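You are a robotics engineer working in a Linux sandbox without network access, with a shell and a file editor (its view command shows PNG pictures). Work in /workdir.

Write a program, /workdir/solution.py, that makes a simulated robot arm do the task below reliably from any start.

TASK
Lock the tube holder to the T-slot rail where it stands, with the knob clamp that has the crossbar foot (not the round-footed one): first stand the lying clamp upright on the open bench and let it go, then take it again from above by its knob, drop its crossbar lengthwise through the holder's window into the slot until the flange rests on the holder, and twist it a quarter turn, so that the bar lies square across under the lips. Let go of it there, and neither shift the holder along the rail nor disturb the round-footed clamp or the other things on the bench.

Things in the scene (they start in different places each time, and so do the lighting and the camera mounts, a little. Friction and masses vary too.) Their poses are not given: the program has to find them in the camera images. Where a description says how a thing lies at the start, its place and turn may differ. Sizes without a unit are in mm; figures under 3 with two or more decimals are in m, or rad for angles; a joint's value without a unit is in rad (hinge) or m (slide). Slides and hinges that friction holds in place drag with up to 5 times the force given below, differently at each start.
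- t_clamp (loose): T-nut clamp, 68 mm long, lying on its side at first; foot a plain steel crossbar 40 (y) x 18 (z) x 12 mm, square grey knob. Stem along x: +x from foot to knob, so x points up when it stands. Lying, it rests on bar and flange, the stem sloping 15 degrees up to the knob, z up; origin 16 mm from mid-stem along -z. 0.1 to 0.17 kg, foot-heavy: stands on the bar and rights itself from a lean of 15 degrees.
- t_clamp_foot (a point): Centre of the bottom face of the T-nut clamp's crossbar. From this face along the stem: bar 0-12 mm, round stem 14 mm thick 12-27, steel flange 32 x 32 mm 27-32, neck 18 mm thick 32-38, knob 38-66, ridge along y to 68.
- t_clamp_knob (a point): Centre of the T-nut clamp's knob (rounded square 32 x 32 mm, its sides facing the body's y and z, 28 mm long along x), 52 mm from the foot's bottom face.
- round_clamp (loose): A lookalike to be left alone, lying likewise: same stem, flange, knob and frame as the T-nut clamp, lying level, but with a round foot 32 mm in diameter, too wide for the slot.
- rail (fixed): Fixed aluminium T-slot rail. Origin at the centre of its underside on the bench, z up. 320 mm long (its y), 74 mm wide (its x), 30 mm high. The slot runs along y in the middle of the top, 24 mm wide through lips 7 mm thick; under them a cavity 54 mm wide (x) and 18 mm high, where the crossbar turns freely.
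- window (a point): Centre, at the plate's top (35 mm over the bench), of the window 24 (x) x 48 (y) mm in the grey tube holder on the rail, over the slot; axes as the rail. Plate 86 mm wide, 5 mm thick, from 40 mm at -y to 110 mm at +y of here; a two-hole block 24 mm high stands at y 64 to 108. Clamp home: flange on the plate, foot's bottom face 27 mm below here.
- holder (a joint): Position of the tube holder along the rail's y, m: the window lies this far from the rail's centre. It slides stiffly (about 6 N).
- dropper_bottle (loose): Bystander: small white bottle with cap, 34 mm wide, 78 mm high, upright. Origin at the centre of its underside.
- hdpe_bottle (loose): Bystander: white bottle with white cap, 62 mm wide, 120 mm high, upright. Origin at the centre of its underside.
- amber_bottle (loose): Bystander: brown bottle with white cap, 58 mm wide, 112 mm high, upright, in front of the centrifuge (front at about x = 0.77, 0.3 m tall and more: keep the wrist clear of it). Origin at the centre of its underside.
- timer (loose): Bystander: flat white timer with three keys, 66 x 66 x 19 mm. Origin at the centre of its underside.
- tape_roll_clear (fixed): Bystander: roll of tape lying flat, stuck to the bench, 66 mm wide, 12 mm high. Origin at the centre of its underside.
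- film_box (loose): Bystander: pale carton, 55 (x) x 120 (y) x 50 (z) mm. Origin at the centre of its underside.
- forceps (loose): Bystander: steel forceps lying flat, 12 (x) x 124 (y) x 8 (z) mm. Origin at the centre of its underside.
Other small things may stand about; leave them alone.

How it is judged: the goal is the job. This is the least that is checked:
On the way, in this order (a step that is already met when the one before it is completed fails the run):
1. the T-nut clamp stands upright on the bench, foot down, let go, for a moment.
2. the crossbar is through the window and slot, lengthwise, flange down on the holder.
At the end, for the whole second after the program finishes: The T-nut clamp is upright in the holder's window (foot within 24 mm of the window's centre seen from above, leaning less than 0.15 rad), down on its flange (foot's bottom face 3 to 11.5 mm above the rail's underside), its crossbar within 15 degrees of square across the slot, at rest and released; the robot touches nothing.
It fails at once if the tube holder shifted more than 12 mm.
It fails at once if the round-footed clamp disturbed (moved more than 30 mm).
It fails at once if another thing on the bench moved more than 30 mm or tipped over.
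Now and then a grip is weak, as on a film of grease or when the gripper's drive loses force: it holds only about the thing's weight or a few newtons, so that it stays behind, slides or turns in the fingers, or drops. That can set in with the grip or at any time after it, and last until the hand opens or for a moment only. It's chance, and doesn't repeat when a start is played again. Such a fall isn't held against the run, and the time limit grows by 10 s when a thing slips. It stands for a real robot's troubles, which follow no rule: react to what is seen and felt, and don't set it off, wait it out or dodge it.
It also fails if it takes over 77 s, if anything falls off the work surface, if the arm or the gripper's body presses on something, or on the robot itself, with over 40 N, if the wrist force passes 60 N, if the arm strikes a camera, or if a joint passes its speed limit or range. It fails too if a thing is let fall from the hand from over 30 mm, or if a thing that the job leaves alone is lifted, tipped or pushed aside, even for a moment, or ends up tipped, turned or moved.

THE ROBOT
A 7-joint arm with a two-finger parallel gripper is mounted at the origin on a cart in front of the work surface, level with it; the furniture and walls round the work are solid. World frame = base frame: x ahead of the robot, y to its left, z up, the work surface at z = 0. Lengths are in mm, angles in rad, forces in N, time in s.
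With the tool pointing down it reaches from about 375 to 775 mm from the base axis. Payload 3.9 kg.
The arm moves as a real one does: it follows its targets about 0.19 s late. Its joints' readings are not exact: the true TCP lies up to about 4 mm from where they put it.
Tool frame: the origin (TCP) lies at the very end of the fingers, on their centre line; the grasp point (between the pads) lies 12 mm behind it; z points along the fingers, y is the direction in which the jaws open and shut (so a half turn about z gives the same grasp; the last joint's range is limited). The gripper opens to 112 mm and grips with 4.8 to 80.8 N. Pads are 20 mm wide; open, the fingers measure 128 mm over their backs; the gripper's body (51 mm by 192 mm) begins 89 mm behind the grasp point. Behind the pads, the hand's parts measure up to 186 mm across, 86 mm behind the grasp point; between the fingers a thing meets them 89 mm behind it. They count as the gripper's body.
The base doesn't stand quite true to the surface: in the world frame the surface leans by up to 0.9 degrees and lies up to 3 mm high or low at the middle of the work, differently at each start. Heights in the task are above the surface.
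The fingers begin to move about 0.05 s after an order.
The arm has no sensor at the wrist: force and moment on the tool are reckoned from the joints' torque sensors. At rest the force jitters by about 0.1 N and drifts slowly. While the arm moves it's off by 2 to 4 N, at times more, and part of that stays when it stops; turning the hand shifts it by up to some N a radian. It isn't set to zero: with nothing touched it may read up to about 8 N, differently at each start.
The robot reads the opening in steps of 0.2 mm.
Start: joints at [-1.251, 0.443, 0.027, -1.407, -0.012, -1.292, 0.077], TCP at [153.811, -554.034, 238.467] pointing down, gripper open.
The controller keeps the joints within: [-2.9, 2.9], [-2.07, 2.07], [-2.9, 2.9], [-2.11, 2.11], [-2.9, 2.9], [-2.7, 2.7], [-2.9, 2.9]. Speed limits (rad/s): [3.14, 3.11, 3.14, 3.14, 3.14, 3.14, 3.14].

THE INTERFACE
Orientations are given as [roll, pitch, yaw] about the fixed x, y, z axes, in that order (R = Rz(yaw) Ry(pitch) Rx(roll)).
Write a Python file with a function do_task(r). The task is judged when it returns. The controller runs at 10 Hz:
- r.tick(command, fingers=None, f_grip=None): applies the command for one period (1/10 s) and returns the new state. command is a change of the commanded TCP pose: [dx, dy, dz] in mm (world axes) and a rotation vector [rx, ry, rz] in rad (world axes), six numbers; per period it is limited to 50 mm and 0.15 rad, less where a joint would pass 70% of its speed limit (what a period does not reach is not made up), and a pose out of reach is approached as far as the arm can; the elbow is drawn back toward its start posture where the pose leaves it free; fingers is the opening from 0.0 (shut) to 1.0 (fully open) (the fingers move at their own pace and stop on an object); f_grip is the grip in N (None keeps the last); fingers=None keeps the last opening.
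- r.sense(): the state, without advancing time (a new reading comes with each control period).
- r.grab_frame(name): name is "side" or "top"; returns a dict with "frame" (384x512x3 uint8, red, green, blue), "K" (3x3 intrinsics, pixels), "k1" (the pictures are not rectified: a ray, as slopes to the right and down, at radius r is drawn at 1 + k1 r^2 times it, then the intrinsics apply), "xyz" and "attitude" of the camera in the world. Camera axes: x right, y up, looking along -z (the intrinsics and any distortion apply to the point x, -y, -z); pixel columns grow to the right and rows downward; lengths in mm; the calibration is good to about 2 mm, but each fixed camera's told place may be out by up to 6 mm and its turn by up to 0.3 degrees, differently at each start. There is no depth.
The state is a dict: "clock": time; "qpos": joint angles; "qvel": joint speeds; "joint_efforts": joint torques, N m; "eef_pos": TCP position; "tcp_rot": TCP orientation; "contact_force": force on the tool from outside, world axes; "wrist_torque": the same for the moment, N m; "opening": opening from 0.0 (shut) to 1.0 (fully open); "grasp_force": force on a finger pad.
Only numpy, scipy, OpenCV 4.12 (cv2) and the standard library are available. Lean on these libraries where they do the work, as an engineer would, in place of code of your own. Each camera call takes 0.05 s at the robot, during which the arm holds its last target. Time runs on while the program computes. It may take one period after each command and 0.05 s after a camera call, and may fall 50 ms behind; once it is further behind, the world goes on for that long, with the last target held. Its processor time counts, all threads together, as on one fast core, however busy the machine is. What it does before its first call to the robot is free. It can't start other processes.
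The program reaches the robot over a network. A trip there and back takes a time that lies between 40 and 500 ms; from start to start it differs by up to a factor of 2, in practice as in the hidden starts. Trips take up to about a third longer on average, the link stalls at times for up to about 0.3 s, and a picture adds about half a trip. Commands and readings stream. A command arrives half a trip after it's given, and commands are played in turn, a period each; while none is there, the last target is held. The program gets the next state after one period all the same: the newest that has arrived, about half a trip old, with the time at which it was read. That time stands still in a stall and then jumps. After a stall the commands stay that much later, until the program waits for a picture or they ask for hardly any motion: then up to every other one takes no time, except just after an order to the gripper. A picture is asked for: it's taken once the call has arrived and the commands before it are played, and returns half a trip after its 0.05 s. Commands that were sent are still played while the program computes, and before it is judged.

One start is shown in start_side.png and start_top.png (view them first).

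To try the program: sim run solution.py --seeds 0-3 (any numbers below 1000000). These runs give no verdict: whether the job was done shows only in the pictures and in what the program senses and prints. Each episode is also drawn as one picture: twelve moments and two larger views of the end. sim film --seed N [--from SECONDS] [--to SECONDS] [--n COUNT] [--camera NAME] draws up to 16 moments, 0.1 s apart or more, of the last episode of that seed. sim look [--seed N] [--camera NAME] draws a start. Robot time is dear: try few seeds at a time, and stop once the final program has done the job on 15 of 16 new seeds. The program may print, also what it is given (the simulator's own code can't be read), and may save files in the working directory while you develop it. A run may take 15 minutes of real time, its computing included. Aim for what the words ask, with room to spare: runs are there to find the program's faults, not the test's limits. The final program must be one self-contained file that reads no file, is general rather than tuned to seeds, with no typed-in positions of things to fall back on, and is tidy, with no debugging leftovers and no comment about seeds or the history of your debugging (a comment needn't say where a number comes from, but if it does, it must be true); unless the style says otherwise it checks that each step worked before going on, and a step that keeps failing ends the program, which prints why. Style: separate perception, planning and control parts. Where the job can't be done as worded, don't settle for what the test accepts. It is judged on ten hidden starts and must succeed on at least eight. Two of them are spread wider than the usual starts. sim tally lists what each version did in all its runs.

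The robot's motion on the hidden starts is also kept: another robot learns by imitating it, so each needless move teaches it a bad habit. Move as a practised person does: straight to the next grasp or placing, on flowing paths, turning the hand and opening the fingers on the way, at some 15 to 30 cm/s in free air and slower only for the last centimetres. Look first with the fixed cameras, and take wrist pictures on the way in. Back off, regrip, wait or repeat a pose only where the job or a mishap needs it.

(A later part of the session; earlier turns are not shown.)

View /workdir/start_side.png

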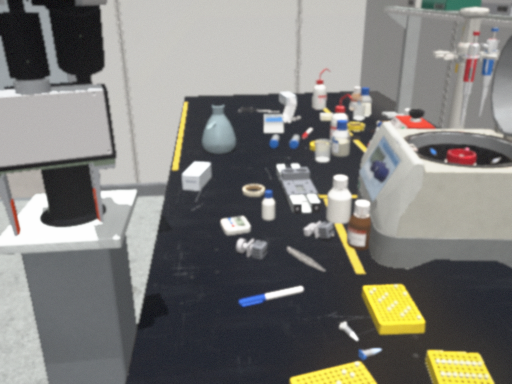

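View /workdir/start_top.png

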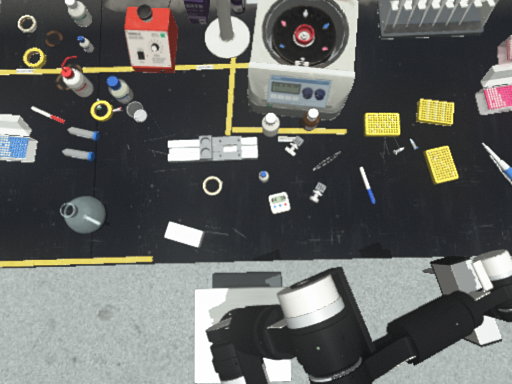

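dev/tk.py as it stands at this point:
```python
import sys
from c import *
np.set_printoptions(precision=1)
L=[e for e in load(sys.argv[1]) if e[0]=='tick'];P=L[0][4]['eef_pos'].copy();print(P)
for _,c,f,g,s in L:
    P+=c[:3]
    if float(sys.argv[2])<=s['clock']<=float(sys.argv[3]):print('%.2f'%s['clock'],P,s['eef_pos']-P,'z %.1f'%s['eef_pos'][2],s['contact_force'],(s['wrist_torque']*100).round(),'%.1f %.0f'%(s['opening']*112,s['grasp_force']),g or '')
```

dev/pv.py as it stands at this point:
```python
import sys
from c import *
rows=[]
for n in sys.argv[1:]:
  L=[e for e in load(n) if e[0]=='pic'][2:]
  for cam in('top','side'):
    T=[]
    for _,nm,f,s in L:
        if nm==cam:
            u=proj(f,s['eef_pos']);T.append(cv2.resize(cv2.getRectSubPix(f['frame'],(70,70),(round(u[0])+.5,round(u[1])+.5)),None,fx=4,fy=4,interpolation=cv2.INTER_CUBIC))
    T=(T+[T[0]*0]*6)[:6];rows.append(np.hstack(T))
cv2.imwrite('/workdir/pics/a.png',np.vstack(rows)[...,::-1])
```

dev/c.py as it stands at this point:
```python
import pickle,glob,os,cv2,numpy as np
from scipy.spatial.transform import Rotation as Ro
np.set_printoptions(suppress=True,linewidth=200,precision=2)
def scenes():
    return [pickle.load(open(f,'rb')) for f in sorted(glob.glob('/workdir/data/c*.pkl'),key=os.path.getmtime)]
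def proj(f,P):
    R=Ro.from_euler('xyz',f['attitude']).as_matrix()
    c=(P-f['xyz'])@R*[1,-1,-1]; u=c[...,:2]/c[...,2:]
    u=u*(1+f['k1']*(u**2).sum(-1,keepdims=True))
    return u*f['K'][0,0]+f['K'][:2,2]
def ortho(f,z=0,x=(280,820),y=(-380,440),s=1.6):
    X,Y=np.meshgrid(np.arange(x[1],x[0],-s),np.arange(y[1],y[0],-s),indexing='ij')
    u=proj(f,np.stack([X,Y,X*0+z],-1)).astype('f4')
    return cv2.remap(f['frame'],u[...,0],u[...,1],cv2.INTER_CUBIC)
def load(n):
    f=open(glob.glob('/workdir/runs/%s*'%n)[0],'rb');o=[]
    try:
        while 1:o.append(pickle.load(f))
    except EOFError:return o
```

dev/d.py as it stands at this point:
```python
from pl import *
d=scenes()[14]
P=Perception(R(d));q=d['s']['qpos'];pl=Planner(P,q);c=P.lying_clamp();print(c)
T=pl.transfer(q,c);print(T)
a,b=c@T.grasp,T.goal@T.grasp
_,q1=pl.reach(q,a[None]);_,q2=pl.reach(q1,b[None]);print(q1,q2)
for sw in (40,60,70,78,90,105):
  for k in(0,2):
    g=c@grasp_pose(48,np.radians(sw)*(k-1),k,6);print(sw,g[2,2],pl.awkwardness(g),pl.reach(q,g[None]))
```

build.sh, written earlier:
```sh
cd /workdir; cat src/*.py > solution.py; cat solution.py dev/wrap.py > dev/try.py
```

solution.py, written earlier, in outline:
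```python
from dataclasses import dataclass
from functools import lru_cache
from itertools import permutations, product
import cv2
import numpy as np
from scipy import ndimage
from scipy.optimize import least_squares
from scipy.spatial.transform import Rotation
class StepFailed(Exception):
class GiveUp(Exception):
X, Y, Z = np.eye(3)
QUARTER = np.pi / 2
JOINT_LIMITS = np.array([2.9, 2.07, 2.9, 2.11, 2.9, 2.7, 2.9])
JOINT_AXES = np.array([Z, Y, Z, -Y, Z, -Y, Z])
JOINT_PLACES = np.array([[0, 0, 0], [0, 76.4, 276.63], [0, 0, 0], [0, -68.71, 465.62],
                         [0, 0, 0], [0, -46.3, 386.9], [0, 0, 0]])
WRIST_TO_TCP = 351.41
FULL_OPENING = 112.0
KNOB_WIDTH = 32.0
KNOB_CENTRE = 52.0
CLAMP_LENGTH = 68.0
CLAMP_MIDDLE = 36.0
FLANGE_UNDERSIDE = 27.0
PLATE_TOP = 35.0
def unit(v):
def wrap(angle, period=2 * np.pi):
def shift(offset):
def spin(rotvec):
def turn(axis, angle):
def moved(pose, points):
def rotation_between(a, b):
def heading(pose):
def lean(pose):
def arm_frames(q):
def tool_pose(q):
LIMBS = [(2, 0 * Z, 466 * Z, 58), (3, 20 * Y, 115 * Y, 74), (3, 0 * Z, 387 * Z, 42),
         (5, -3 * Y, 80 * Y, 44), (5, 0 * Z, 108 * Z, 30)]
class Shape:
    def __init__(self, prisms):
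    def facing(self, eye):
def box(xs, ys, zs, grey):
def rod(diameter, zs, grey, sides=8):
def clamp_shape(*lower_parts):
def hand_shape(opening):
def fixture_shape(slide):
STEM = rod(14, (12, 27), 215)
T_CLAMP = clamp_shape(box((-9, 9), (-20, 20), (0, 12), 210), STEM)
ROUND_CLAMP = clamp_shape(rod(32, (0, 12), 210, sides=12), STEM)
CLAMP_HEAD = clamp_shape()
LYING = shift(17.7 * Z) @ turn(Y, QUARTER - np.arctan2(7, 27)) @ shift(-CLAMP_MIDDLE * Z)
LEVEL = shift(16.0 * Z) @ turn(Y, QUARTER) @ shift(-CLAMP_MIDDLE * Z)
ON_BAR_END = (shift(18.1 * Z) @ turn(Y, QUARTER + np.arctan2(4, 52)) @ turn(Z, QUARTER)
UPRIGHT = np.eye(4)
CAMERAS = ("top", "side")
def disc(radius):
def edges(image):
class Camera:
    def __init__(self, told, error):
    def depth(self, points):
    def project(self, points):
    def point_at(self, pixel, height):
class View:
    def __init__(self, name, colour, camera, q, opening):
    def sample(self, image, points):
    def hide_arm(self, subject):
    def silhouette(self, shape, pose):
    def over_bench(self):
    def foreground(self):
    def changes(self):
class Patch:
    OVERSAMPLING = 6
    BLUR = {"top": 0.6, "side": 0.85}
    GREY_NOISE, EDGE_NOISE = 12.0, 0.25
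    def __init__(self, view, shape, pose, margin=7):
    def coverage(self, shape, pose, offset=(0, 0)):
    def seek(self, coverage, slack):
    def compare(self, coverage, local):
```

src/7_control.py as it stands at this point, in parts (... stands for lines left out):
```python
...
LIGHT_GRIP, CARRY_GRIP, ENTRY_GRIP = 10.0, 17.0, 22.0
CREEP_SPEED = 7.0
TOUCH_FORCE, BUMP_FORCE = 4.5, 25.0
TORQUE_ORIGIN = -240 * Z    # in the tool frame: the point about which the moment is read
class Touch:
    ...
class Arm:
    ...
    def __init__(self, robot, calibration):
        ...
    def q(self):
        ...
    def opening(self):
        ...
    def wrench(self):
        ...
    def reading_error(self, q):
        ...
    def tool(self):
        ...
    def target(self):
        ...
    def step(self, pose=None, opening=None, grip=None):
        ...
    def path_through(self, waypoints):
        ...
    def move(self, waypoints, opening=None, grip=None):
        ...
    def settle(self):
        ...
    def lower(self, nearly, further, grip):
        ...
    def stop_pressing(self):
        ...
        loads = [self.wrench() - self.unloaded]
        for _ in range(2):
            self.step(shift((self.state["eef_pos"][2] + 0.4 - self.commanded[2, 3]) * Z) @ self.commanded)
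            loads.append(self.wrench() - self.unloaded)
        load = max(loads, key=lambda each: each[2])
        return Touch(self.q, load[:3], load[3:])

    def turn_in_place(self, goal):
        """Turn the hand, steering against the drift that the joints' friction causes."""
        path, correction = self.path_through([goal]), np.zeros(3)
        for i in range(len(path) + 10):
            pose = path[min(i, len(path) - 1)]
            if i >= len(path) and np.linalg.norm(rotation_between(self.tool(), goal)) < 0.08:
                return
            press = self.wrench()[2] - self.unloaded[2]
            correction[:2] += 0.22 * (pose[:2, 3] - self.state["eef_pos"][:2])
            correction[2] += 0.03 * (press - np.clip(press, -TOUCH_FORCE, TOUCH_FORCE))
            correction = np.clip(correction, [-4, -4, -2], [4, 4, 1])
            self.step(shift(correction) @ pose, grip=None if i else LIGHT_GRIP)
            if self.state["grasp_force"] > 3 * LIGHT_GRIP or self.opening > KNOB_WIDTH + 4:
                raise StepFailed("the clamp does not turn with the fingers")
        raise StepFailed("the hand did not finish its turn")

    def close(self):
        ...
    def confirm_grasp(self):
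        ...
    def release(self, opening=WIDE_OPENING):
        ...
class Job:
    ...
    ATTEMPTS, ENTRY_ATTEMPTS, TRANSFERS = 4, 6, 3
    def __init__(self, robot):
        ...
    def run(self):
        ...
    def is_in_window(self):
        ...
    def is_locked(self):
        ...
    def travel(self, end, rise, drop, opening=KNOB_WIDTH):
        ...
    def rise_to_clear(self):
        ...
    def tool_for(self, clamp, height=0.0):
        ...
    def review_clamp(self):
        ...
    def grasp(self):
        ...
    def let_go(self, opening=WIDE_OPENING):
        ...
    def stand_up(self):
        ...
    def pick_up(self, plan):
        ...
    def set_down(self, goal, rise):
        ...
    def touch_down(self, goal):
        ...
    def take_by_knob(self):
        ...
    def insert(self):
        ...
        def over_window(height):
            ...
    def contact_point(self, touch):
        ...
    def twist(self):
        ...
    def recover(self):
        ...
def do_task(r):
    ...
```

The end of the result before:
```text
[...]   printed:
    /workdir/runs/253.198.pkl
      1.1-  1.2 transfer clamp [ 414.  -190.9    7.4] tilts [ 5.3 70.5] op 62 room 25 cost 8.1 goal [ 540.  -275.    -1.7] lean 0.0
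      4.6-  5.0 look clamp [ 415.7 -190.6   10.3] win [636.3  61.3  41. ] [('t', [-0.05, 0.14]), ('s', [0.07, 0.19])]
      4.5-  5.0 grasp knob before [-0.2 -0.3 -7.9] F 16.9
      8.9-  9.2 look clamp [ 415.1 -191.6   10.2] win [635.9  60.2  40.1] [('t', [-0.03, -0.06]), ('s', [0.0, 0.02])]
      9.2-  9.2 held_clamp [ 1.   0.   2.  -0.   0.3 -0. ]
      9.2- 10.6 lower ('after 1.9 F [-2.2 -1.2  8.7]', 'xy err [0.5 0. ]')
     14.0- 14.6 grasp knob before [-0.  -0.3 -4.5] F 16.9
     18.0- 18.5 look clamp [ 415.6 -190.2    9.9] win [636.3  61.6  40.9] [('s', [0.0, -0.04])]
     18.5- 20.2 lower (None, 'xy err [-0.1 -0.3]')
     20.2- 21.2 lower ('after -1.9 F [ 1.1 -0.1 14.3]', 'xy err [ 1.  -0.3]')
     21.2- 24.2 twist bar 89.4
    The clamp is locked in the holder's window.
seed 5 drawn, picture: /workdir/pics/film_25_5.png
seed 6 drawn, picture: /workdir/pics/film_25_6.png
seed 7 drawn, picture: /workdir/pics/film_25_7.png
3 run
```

```bash
cd /workdir; python3 dev/tk.py 253.198 20.4 23.6; python3 dev/tk.py 260.618 5 6.7; python3 dev/pv.py 238.391 260.618 253.198; cat > dev/d.py <<'E'
import sys;sys.path.insert(0,'/workdir')
from c import *
from solution import *
for n in('238.391','260.618','253.198'):
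  L=load(n);m=[i for i,e in enumerate(L) if e[:2]==('mark','twist')][0]
  print(np.array([[np.degrees(heading(tool_pose(e[4]['qpos']))),e[4]['grasp_force'],*e[4]['eef_pos']-L[m-1][4]['eef_pos'],e[4]['contact_force'][2]] for e in L[m:m+24] if e[0]=='tick']).T.round(1))
E
python3 dev/d.py
```

View /workdir/pics/film_25_7.png

View /workdir/pics/a.png

```text
[ 153.8 -553.7  237.8]
20.42 [636.   61.1  72.3] [ 0.  -0.4  7.5] z 79.8 [-3.2 -2.5 -1.5] [-32.  37.  28.] 32.0 10 
20.51 [636.   61.2  66.5] [ 0.2 -0.3 11.7] z 78.2 [-3.2 -2.9 -0.5] [-32.  40.  28.] 32.0 10 
20.62 [636.1  61.2  61.6] [ 1.2 -0.3 13.1] z 74.7 [-3.2 -2.7 -0.7] [-30.  39.  27.] 32.0 10 
20.72 [636.1  61.2  59.3] [ 2.1 -0.1 11.1] z 70.4 [-5.9 -3.3 -0. ] [-28.  97.  41.] 32.0 10 
20.81 [636.1  61.2  59.3] [ 2.1 -0.   6.7] z 66.0 [-3.8 -2.1 -0.7] [-21.  50.  29.] 32.0 10 
20.91 [636.1  61.2  58.6] [ 1.5 -0.2  3.8] z 62.4 [-3.6 -1.9 -0.9] [-20.  45.  28.] 32.0 10 10.0
21.02 [636.1  61.2  57.9] [ 1.  -0.3  3.3] z 61.2 [-4.5 -1.4 10.1] [ 2. 63. 29.] 32.0 10 
21.12 [636.1  61.2  61.6] [ 1.  -0.3 -0.4] z 61.2 [-4.8 -2.   9.5] [-7. 73. 30.] 32.0 10 
21.21 [636.1  61.2  61.6] [ 1.  -0.3 -0.5] z 61.2 [-2.5 -2.  13.4] [-2. 23. 29.] 32.0 10 
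21.32 [635.8  61.2  61.9] [ 0.8 -0.4 -0.8] z 61.2 [-1.4 -2.3 11.5] [-9. -5. 32.] 32.0 10 10.0
21.41 [635.7  61.3  62.2] [ 0.6 -0.5 -1. ] z 61.2 [-2.2 -2.7  7.5] [-17.  15.  30.] 32.0 10 
21.52 [635.7  61.4  62.3] [ 0.5 -0.5 -1.1] z 61.2 [-3.8 -2.3  7.7] [-18.  53.  28.] 32.0 10 
21.62 [635.6  61.4  62.5] [ 0.5 -0.6 -1.2] z 61.2 [-3.2 -3.   6.7] [-35.  44.  24.] 32.0 10 
21.71 [635.6  61.5  62.6] [ 0.7  0.2 -1.4] z 61.2 [-3.8 -4.4  9.7] [-64.  58.  25.] 32.0 10 
21.82 [635.5  61.4  62.8] [ 1.7  1.4 -1.6] z 61.2 [-4.2 -5.1 18. ] [-73.  76.  21.] 32.0 10 
21.92 [635.3  61.   62.8] [ 2.6  1.9 -1.6] z 61.2 [-3.4 -4.8 19.1] [-67.  52.  19.] 32.0 10 
22.02 [634.8  60.6  62.9] [ 3.3  2.4 -1.7] z 61.2 [-3.6 -4.9 18.4] [-67.  49.  26.] 32.0 10 
22.11 [634.4  60.2  62.9] [ 3.8  2.9 -1.7] z 61.2 [-2.8 -4.9 17.2] [-67.  31.  26.] 32.0 10 
22.21 [633.9  59.8  62.9] [ 4.1  3.2 -1.7] z 61.2 [-3.3 -2.9 18.4] [-36.  45.  16.] 32.0 10 
22.31 [633.4  59.3  63. ] [ 4.1  3.5 -1.8] z 61.2 [-2.2 -5.1 18. ] [-58.  27.  29.] 32.0 10 
22.42 [633.1  58.9  63. ] [ 3.9  3.7 -1.8] z 61.2 [-0.9 -5.1 18.2] [-58.  17.  28.] 32.0 10 
22.52 [632.9  58.6  63. ] [ 3.6  3.8 -1.9] z 61.2 [-1.8 -4.2 16.9] [-46.  18.  23.] 32.0 10 
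22.62 [632.8  58.3  63.1] [ 3.4  3.9 -1.9] z 61.2 [-0.4 -4.1 17.1] [-44.   4.  21.] 32.0 10 
22.72 [632.7  58.   63.1] [ 3.1  3.9 -1.9] z 61.2 [ 0.1 -4.3 16.3] [-45.  -9.  22.] 32.0 10 
22.81 [632.8  57.8  63.1] [ 2.8  3.8 -2. ] z 61.2 [-1.  -4.7 16.8] [-51.  11.  22.] 32.0 10 
22.92 [632.9  57.7  63.1] [ 2.5  3.8 -1.9] z 61.2 [-1.6 -5.2 18.1] [-61.  27.  23.] 32.0 10 
23.01 [633.   57.6  63.1] [ 2.3  3.7 -1.9] z 61.2 [-1.2 -4.6 18. ] [-51.  22.  19.] 32.0 10 
23.12 [633.   57.6  63.1] [ 2.3  3.7 -1.9] z 61.2 [-1.7 -5.  17.9] [-67.  25.  19.] 32.0 17 17.0
23.22 [633.   57.6  63.1] [ 1.3  1.7 -2.5] z 60.6 [-0.1 -4.5 -0.6] [-50.  -2.  25.] 39.5 0 
23.31 [633.   57.6  65.8] [-0.4 -0.1 -5.6] z 60.2 [-0.9 -5.8 -1.3] [-65.   5.  30.] 50.4 0 
23.41 [633.   57.6  72.7] [ -2.4  -0.7 -12.9] z 59.7 [-2.3 -4.7 -1.7] [-50.  19.  19.] 60.1 0 
23.52 [632.9  57.6  82.1] [ -2.7  -0.7 -19.6] z 62.5 [-2.6 -5.  -3. ] [-51.  15.  20.] 61.8 0 
[ 153.8 -553.7  237.8]
5.18 [ 508.  -183.2   23.4] [ 0.7 -1.  -1.7] z 21.7 [-1.   0.7  2.6] [-48.  22.   2.] 32.4 17 
5.29 [ 508.  -183.2   30. ] [ 0.4 -0.6 -8.5] z 21.5 [-1.2  1.1  3.2] [-36.  34.   8.] 32.0 4 
5.39 [ 508.1 -183.1   39. ] [  0.1  -0.2 -17.4] z 21.6 [-1.7  1.5  3.3] [-34.  39.   5.] 32.0 3 
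5.49 [ 509.6 -181.4   48.8] [ -2.   -1.6 -24.2] z 24.7 [-1.1  1.3  3.3] [-24.  54.   3.] 32.0 3 
5.59 [ 513.1 -177.7   57.7] [ -5.7  -5.6 -24.2] z 33.5 [-0.2  0.9  2.5] [-42.  39.  -7.] 32.0 3 
5.69 [ 518.2 -172.2   64. ] [ -9.5 -11.7 -19.3] z 44.6 [-0.1  1.8  2.5] [-50.  39. -38.] 31.7 3 
5.78 [ 524.7 -165.2   66.1] [-14.5 -16.2 -11.4] z 54.7 [-3.5  1.7  2.6] [-47.  32.  19.] 15.4 0 
5.88 [ 524.7 -165.2   66.1] [ -9.5 -11.1  -4.5] z 61.6 [1.  2.9 2.7] [-36.  32. -70.] 1.9 0 
5.99 [ 524.7 -165.2   66.1] [-3.7 -4.5  0.8] z 66.9 [-0.6  3.7  2.9] [-30.  26. -35.] 0.5 0 
6.09 [ 524.7 -165.2   66.1] [-0.8 -1.1  2.4] z 68.4 [-0.4  3.8  3.9] [-13.  46. -51.] 0.5 0 
6.18 [ 524.7 -165.2   66.1] [0.1 0.2 1.8] z 67.8 [-0.2  3.3  2.9] [-23.  37. -49.] 0.5 0 
6.28 [ 524.7 -165.2   66.1] [0.5 0.9 1.1] z 67.2 [-0.4  3.9  3.7] [ -8.  53. -61.] 0.5 0 17.0
6.39 [ 524.7 -165.2   66.1] [0.5 0.9 0.7] z 66.8 [-0.4  3.8  3.1] [-19.  42. -58.] 9.0 0 
6.49 [ 524.7 -165.2   66.1] [-0.   0.2  0.3] z 66.4 [-1.   3.   2.9] [-26.  42. -35.] 21.1 0 
6.58 [ 524.7 -165.2   66.1] [-0.3 -0.1  0.1] z 66.1 [-1.2  3.2  2.6] [-28.  38. -36.] 32.4 0 
6.68 [ 524.7 -165.2   66.1] [-0.5 -0.4  0.2] z 66.3 [-1.1  3.   2.3] [-34.  30. -34.] 43.3 0 
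[[-99.1 -99.  -98.2 -96.3 -93.  -88.5 -83.6 -77.4 -70.6 -62.7 -55.1 -47.6 -40.8 -33.2 -27.3 -21.1 -16.9 -13.3 -10.9  -9.8  -9.4  -9.3  -9.2]
 [ 10.   10.   10.   10.   10.   10.   10.   10.   10.   10.   10.   10.   10.   10.   10.   10.   10.   10.   17.    0.    0.    0.    0. ]
 [ -0.2  -0.5  -0.5  -0.6  -0.    1.1   2.7   3.3   3.2   2.7   2.2   1.6   1.1   0.8   0.8   0.8   1.    1.1   1.1   1.   -0.2  -1.4  -0.4]
 [ -0.2  -0.4  -0.5  -0.2   0.5   1.2   2.    2.2   2.2   2.1   1.7   1.4   1.2   0.8   0.7   0.6   0.6   0.7   0.6  -0.5  -2.4  -3.1  -2.5]
 [  0.    0.    0.    0.   -0.   -0.2  -0.5  -0.6  -0.6  -0.6  -0.5  -0.5  -0.5  -0.5  -0.5  -0.5  -0.5  -0.5  -0.5  -0.7  -1.1  -1.3   2.2]
 [  6.9   4.5   5.3   5.8  14.7  17.7  18.   16.7  13.6  14.1  14.   13.4  13.6  13.7  13.8  13.1  13.9  14.8  13.8  -0.1  -0.4  -0.6  -0.9]]
[[-94.2 -94.  -93.1 -91.3 -88.  -83.5 -78.1 -71.8 -65.5 -58.2 -50.7 -43.1 -35.7 -28.7 -21.7 -19.3 -11.5  -8.2  -6.1  -4.9  -4.5  -4.3  -4.3]
 [  9.9   9.9   9.9   9.9   9.9   9.9  10.   10.   10.   10.   10.   10.   10.   10.   10.   10.   10.   10.   17.    0.    0.    0.    0. ]
 [ -0.1  -0.3  -0.5  -0.5  -0.3   0.4   0.9   1.2   1.3   1.1   0.9   0.6   0.2  -0.1  -0.4  -0.5  -0.7  -0.8  -0.8  -1.3  -2.7  -4.4  -4.6]
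 [ -0.   -0.1  -0.1  -0.    1.3   2.7   3.    3.2   3.1   2.9   2.6   2.3   1.9   1.5   1.    0.9   0.5   0.3   0.3  -0.9  -3.5  -4.9  -4.9]
 [  0.    0.1   0.1   0.1   0.1  -0.   -0.4  -0.4  -0.3  -0.4  -0.4  -0.3  -0.3  -0.3  -0.3  -0.3  -0.3  -0.3  -0.3  -0.8  -1.4  -1.9  -0.3]
 [  8.1   5.6   5.4   7.   10.   12.9  21.3  18.9  18.1  17.7  19.1  18.8  17.1  17.3  18.   17.5  18.3  17.9  17.7   1.8   0.4  -0.5  -1. ]]
[[-99.5 -99.3 -98.4 -96.5 -93.6 -88.8 -83.4 -77.2 -70.9 -63.6 -56.1 -47.9 -40.5 -33.5 -27.1 -21.9 -16.8 -13.6 -11.1 -10.1  -9.8  -9.6  -9.5]
 [ 10.   10.   10.   10.   10.   10.   10.   10.   10.   10.   10.   10.   10.   10.   10.   10.   10.   10.   17.    0.    0.    0.    0. ]
 [ -0.4  -0.7  -0.9  -0.9  -0.7   0.3   0.9   1.1   1.1   1.    0.5  -0.   -0.5  -0.9  -1.2  -1.5  -1.6  -1.7  -1.8  -2.7  -4.5  -6.5  -6.8]
 [ -0.1  -0.1  -0.1  -0.1   0.8   1.8   2.    2.1   2.1   2.1   2.    1.7   1.5   1.3   1.    0.8   0.5   0.4   0.4  -1.6  -3.4  -4.   -4. ]
 [ -0.    0.    0.    0.1   0.   -0.   -0.    0.    0.    0.    0.    0.    0.    0.    0.   -0.    0.    0.   -0.   -0.6  -1.   -1.5   1.4]
 [ 11.5   7.5   7.7   6.7   9.7  18.   19.1  18.4  17.2  18.4  18.   18.2  16.9  17.1  16.3  16.8  18.1  18.   17.9  -0.6  -1.3  -1.7  -3. ]]
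```

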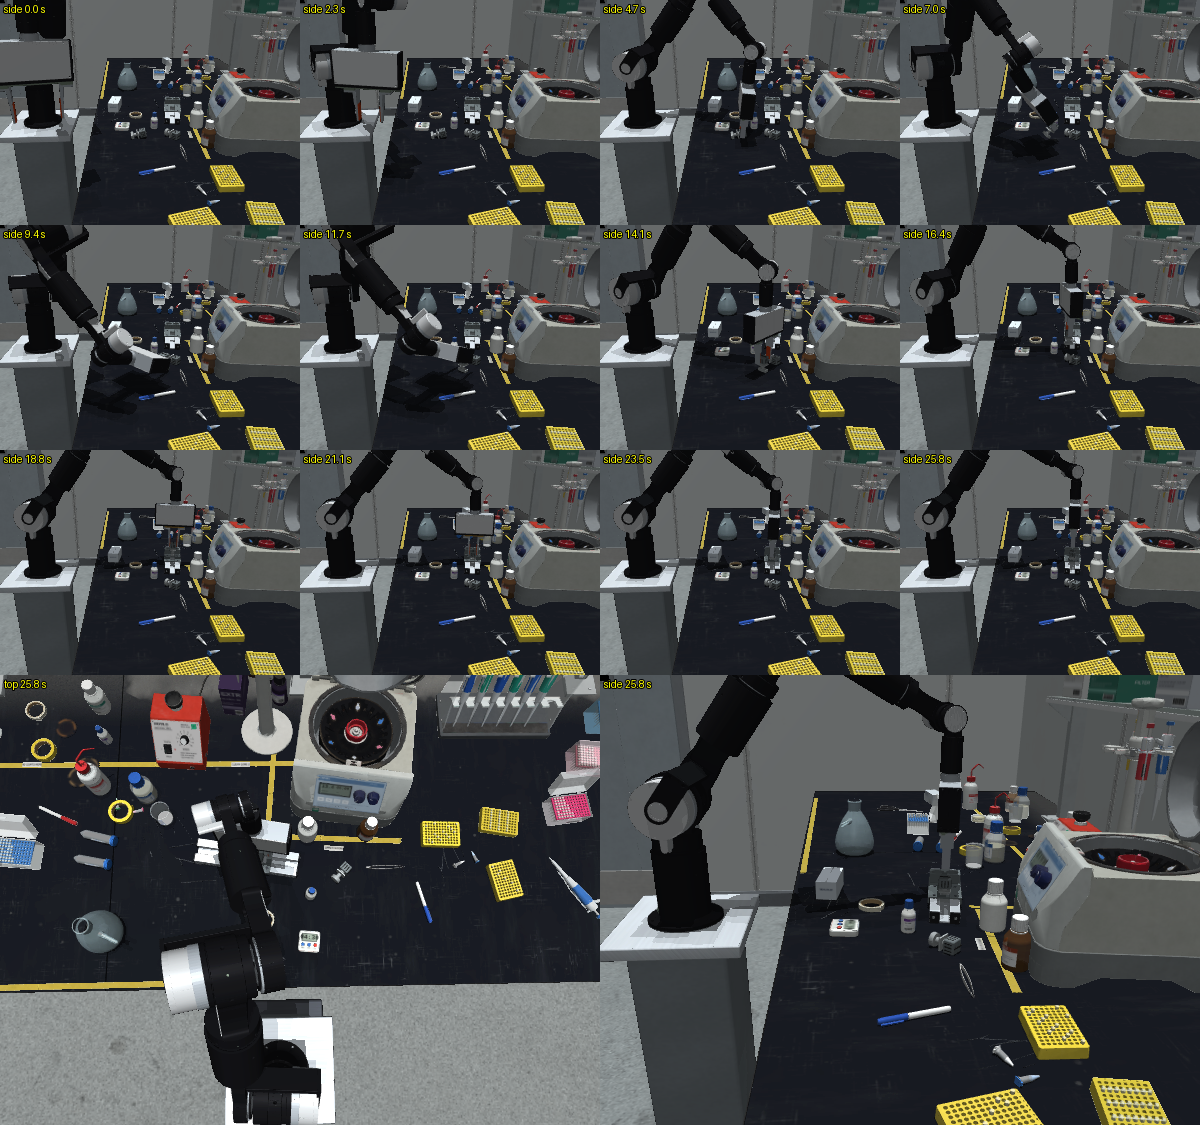

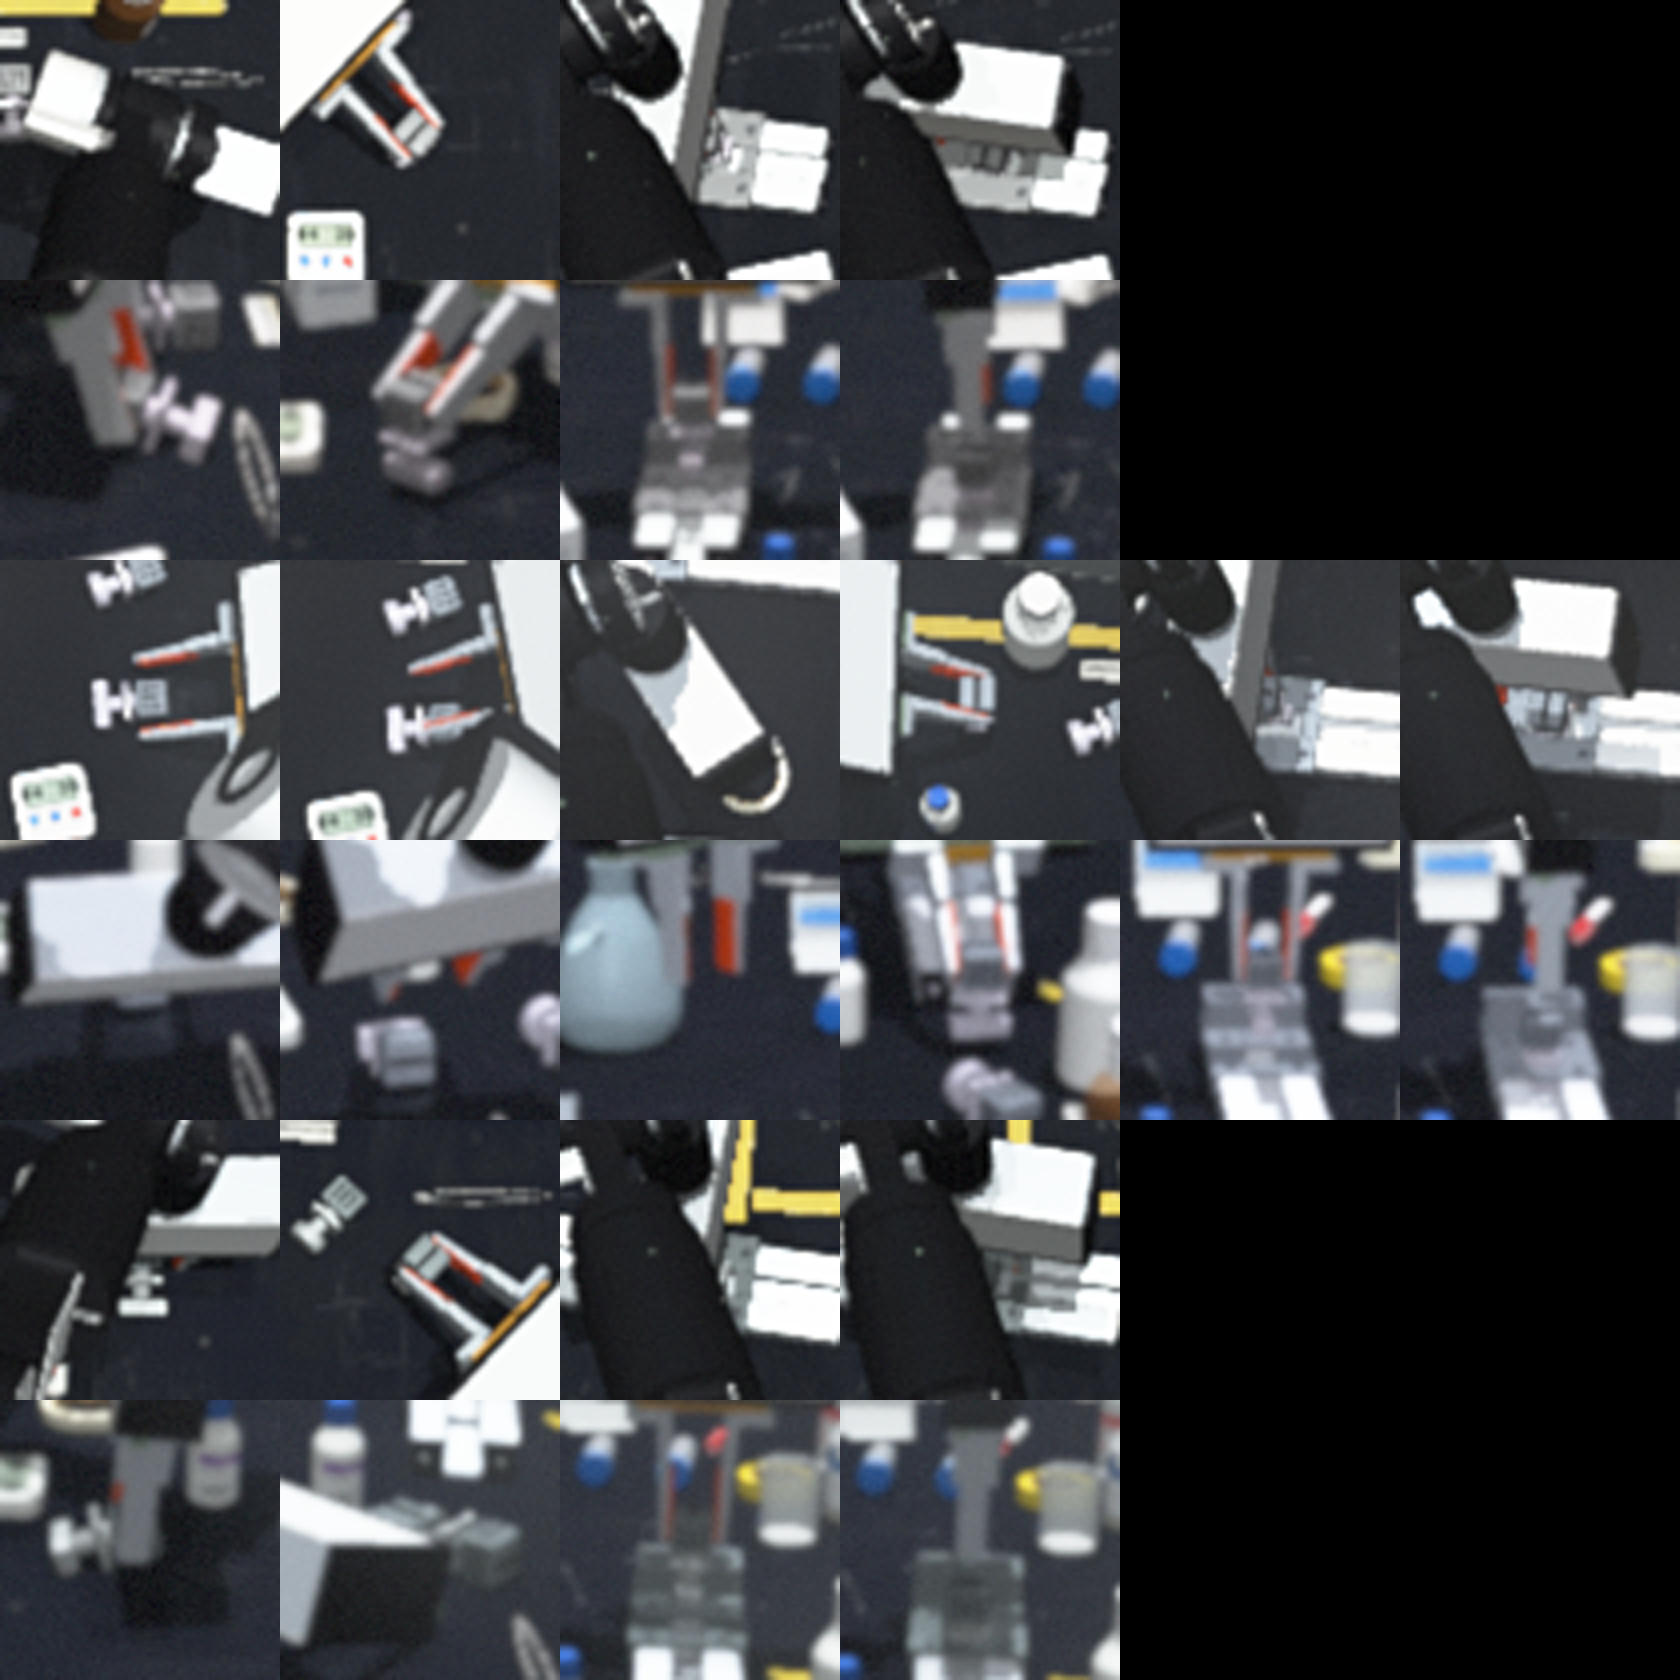

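```bash
cd /workdir; python3 - <<'E'
p='src/7_control.py';s=open(p).read()
a=s.index("    def turn_in_place");b=s.index('            if self.state["grasp_force"] > 3 *')
s=s[:a]+'''    def turn_in_place(self, goal):
        """Turn the hand, giving way in height so that the flange only brushes the holder."""
        path, lift = self.path_through([goal]), 0.0
        for i in range(len(path) + 10):
            if i >= len(path) and np.linalg.norm(rotation_between(self.tool(), goal)) < 0.1:
                return
            press = self.wrench()[2] - self.unloaded[2]
            lift = np.clip(lift + 0.03 * (press - np.clip(press, -TOUCH_FORCE, TOUCH_FORCE)), -2, 3)
            self.step(shift(lift * Z) @ path[min(i, len(path) - 1)], grip=None if i else LIGHT_GRIP)
'''+s[b:]
open(p,'w').write(s)
E
sh dev/build.sh
cat > dev/rp.py <<'E'
import sys;sys.path.insert(0,'/workdir')
from c import *
import solution as S
from solution import *
class Rp:
    def __init__(s,n):s.L=[e for e in load(n) if e[0]=='pic'];s.i=-1
    def grab_frame(s,n):s.i+=1;return s.L[s.i][2]
    def sense(s):return s.L[s.i][3]
def tile(v,sh,T,off=(0,0),w=560,h=330):
    p=Patch(v,sh,T,4);c=p.coverage(sh,T,off);p.compare(c,0);_,r,n=p.compare(c,1)
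    im=np.hstack([p.grey,p.grey-r,128+r*1.5]).clip(0,255).astype('u1');k=min(w/im.shape[1],h/im.shape[0])*.99;im=cv2.resize(im,None,fx=k,fy=k,interpolation=0);o=np.zeros((h,w),'u1');o[:im.shape[0],:im.shape[1]]=im;return o
if __name__=='__main__':
  T=[]
  for n in sys.argv[1:]:
    r=Rp(n);P=Perception(r);C=P.calibration
    while r.i<len(r.L)-2:P.look()
    print(n,C.errors/C.SPREAD)
    print([(nm[0],i,(px-C.camera(nm).project(np.r_[C.spots[i],C.bench_height(C.spots[i])+h])).round(2).tolist(),sp.round(2).tolist()) for nm,i,h,px,sp in C.spot_sightings if nm=='side'])
    print([(nm[0],(px-C.camera(nm).project(moved(C.tool(q),C.HAND_MARK))).round(2).tolist()) for nm,q,px,sp in C.hand_sightings])
    v=P.first_views[1];v.camera=C.camera('side');v.hidden[:]=0;T.append(tile(v,P.fixture.shape,P.window(),w=1300,h=450))
  cv2.imwrite('/workdir/pics/a.png',np.vstack(T))
E
export OPENBLAS_NUM_THREADS=1; python3 dev/rp.py 275.533 238.391 260.618 253.198
```

View /workdir/pics/a.png

```text
275.533 [ 1.28 -0.29  1.08  0.67  0.17  1.64 -0.74  0.07  0.68  0.51 -0.28 -0.75  0.18  0.33 -1.    1.08 -1.26 -0.54 -0.28 -0.06  0.    1.27 -0.18 -0.57]
[('s', 0, [-0.1, 0.01], [0.18, 0.19]), ('s', 1, [-0.03, -0.03], [0.27, 0.24]), ('s', 2, [-0.08, -0.02], [0.2, 0.19])]
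[('s', [-0.0, 0.0]), ('t', [-0.1, 0.16]), ('s', [0.23, 0.2]), ('t', [-0.05, 0.08]), ('s', [-0.15, -0.11]), ('t', [-0.2, 0.23]), ('s', [0.04, 0.01]), ('t', [0.24, -0.13]), ('s', [0.1, -0.44]), ('t', [0.14, -0.1]), ('s', [-0.03, 0.39])]
238.391 [-0.27  0.22  1.03  0.61 -0.05  1.02 -0.9   0.62  0.57 -0.01 -1.1  -0.64 -0.27  0.46 -0.93  0.75 -1.6  -0.79 -0.44 -0.85  0.    0.63 -0.03  1.99]
[('s', 0, [0.03, -0.08], [0.18, 0.18]), ('s', 1, [0.09, 0.05], [0.19, 0.19]), ('s', 2, [0.01, -0.05], [0.2, 0.19])]
[('s', [0.0, -0.02]), ('t', [0.08, 0.07]), ('s', [-0.07, 0.17]), ('t', [-0.19, -0.12]), ('s', [-0.01, -0.05]), ('t', [0.17, -0.16]), ('s', [0.1, -0.23]), ('t', [-0.02, 0.05]), ('s', [-0.18, 0.56])]
260.618 [ 0.36  0.48  0.32 -0.47  0.43 -1.   -0.15  0.63 -0.06 -0.27 -0.17  1.57 -0.47 -0.44 -0.89  0.13 -0.32 -0.33 -0.15 -0.36  0.    1.51 -0.96 -0.31]
[('s', 0, [0.0, -0.03], [0.17, 0.18]), ('s', 1, [-0.02, -0.24], [0.23, 0.22]), ('s', 2, [-0.01, 0.13], [0.22, 0.2])]
[('s', [-0.05, 0.05]), ('t', [-0.03, -0.05]), ('s', [-0.01, 0.01]), ('t', [0.04, -0.04]), ('s', [-0.02, -0.25]), ('t', [-0.04, 0.38]), ('s', [0.08, 0.12]), ('t', [-0.29, -0.06]), ('s', [0.11, 0.06]), ('t', [0.2, -0.14]), ('s', [0.01, -0.2]), ('t', [0.07, 0.04]), ('s', [-0.08, 0.82])]
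253.198 [ 0.21  0.22  0.46 -0.33  0.31  0.06 -0.33  0.72  0.72 -0.27  0.2  -0.99  0.59  0.25 -0.38  0.88 -0.21 -0.52 -0.11 -0.05 -0.    1.92  0.83  1.49]
[('s', 0, [-0.07, -0.17], [0.18, 0.18]), ('s', 1, [0.02, 0.02], [0.2, 0.2]), ('s', 2, [-0.08, 0.05], [0.23, 0.21])]
[('s', [-0.02, -0.05]), ('t', [0.01, 0.16]), ('s', [0.08, 0.15]), ('t', [-0.03, -0.05]), ('s', [0.01, 0.01]), ('s', [0.02, -0.2]), ('t', [-0.01, 0.06]), ('s', [-0.0, 0.54])]
```

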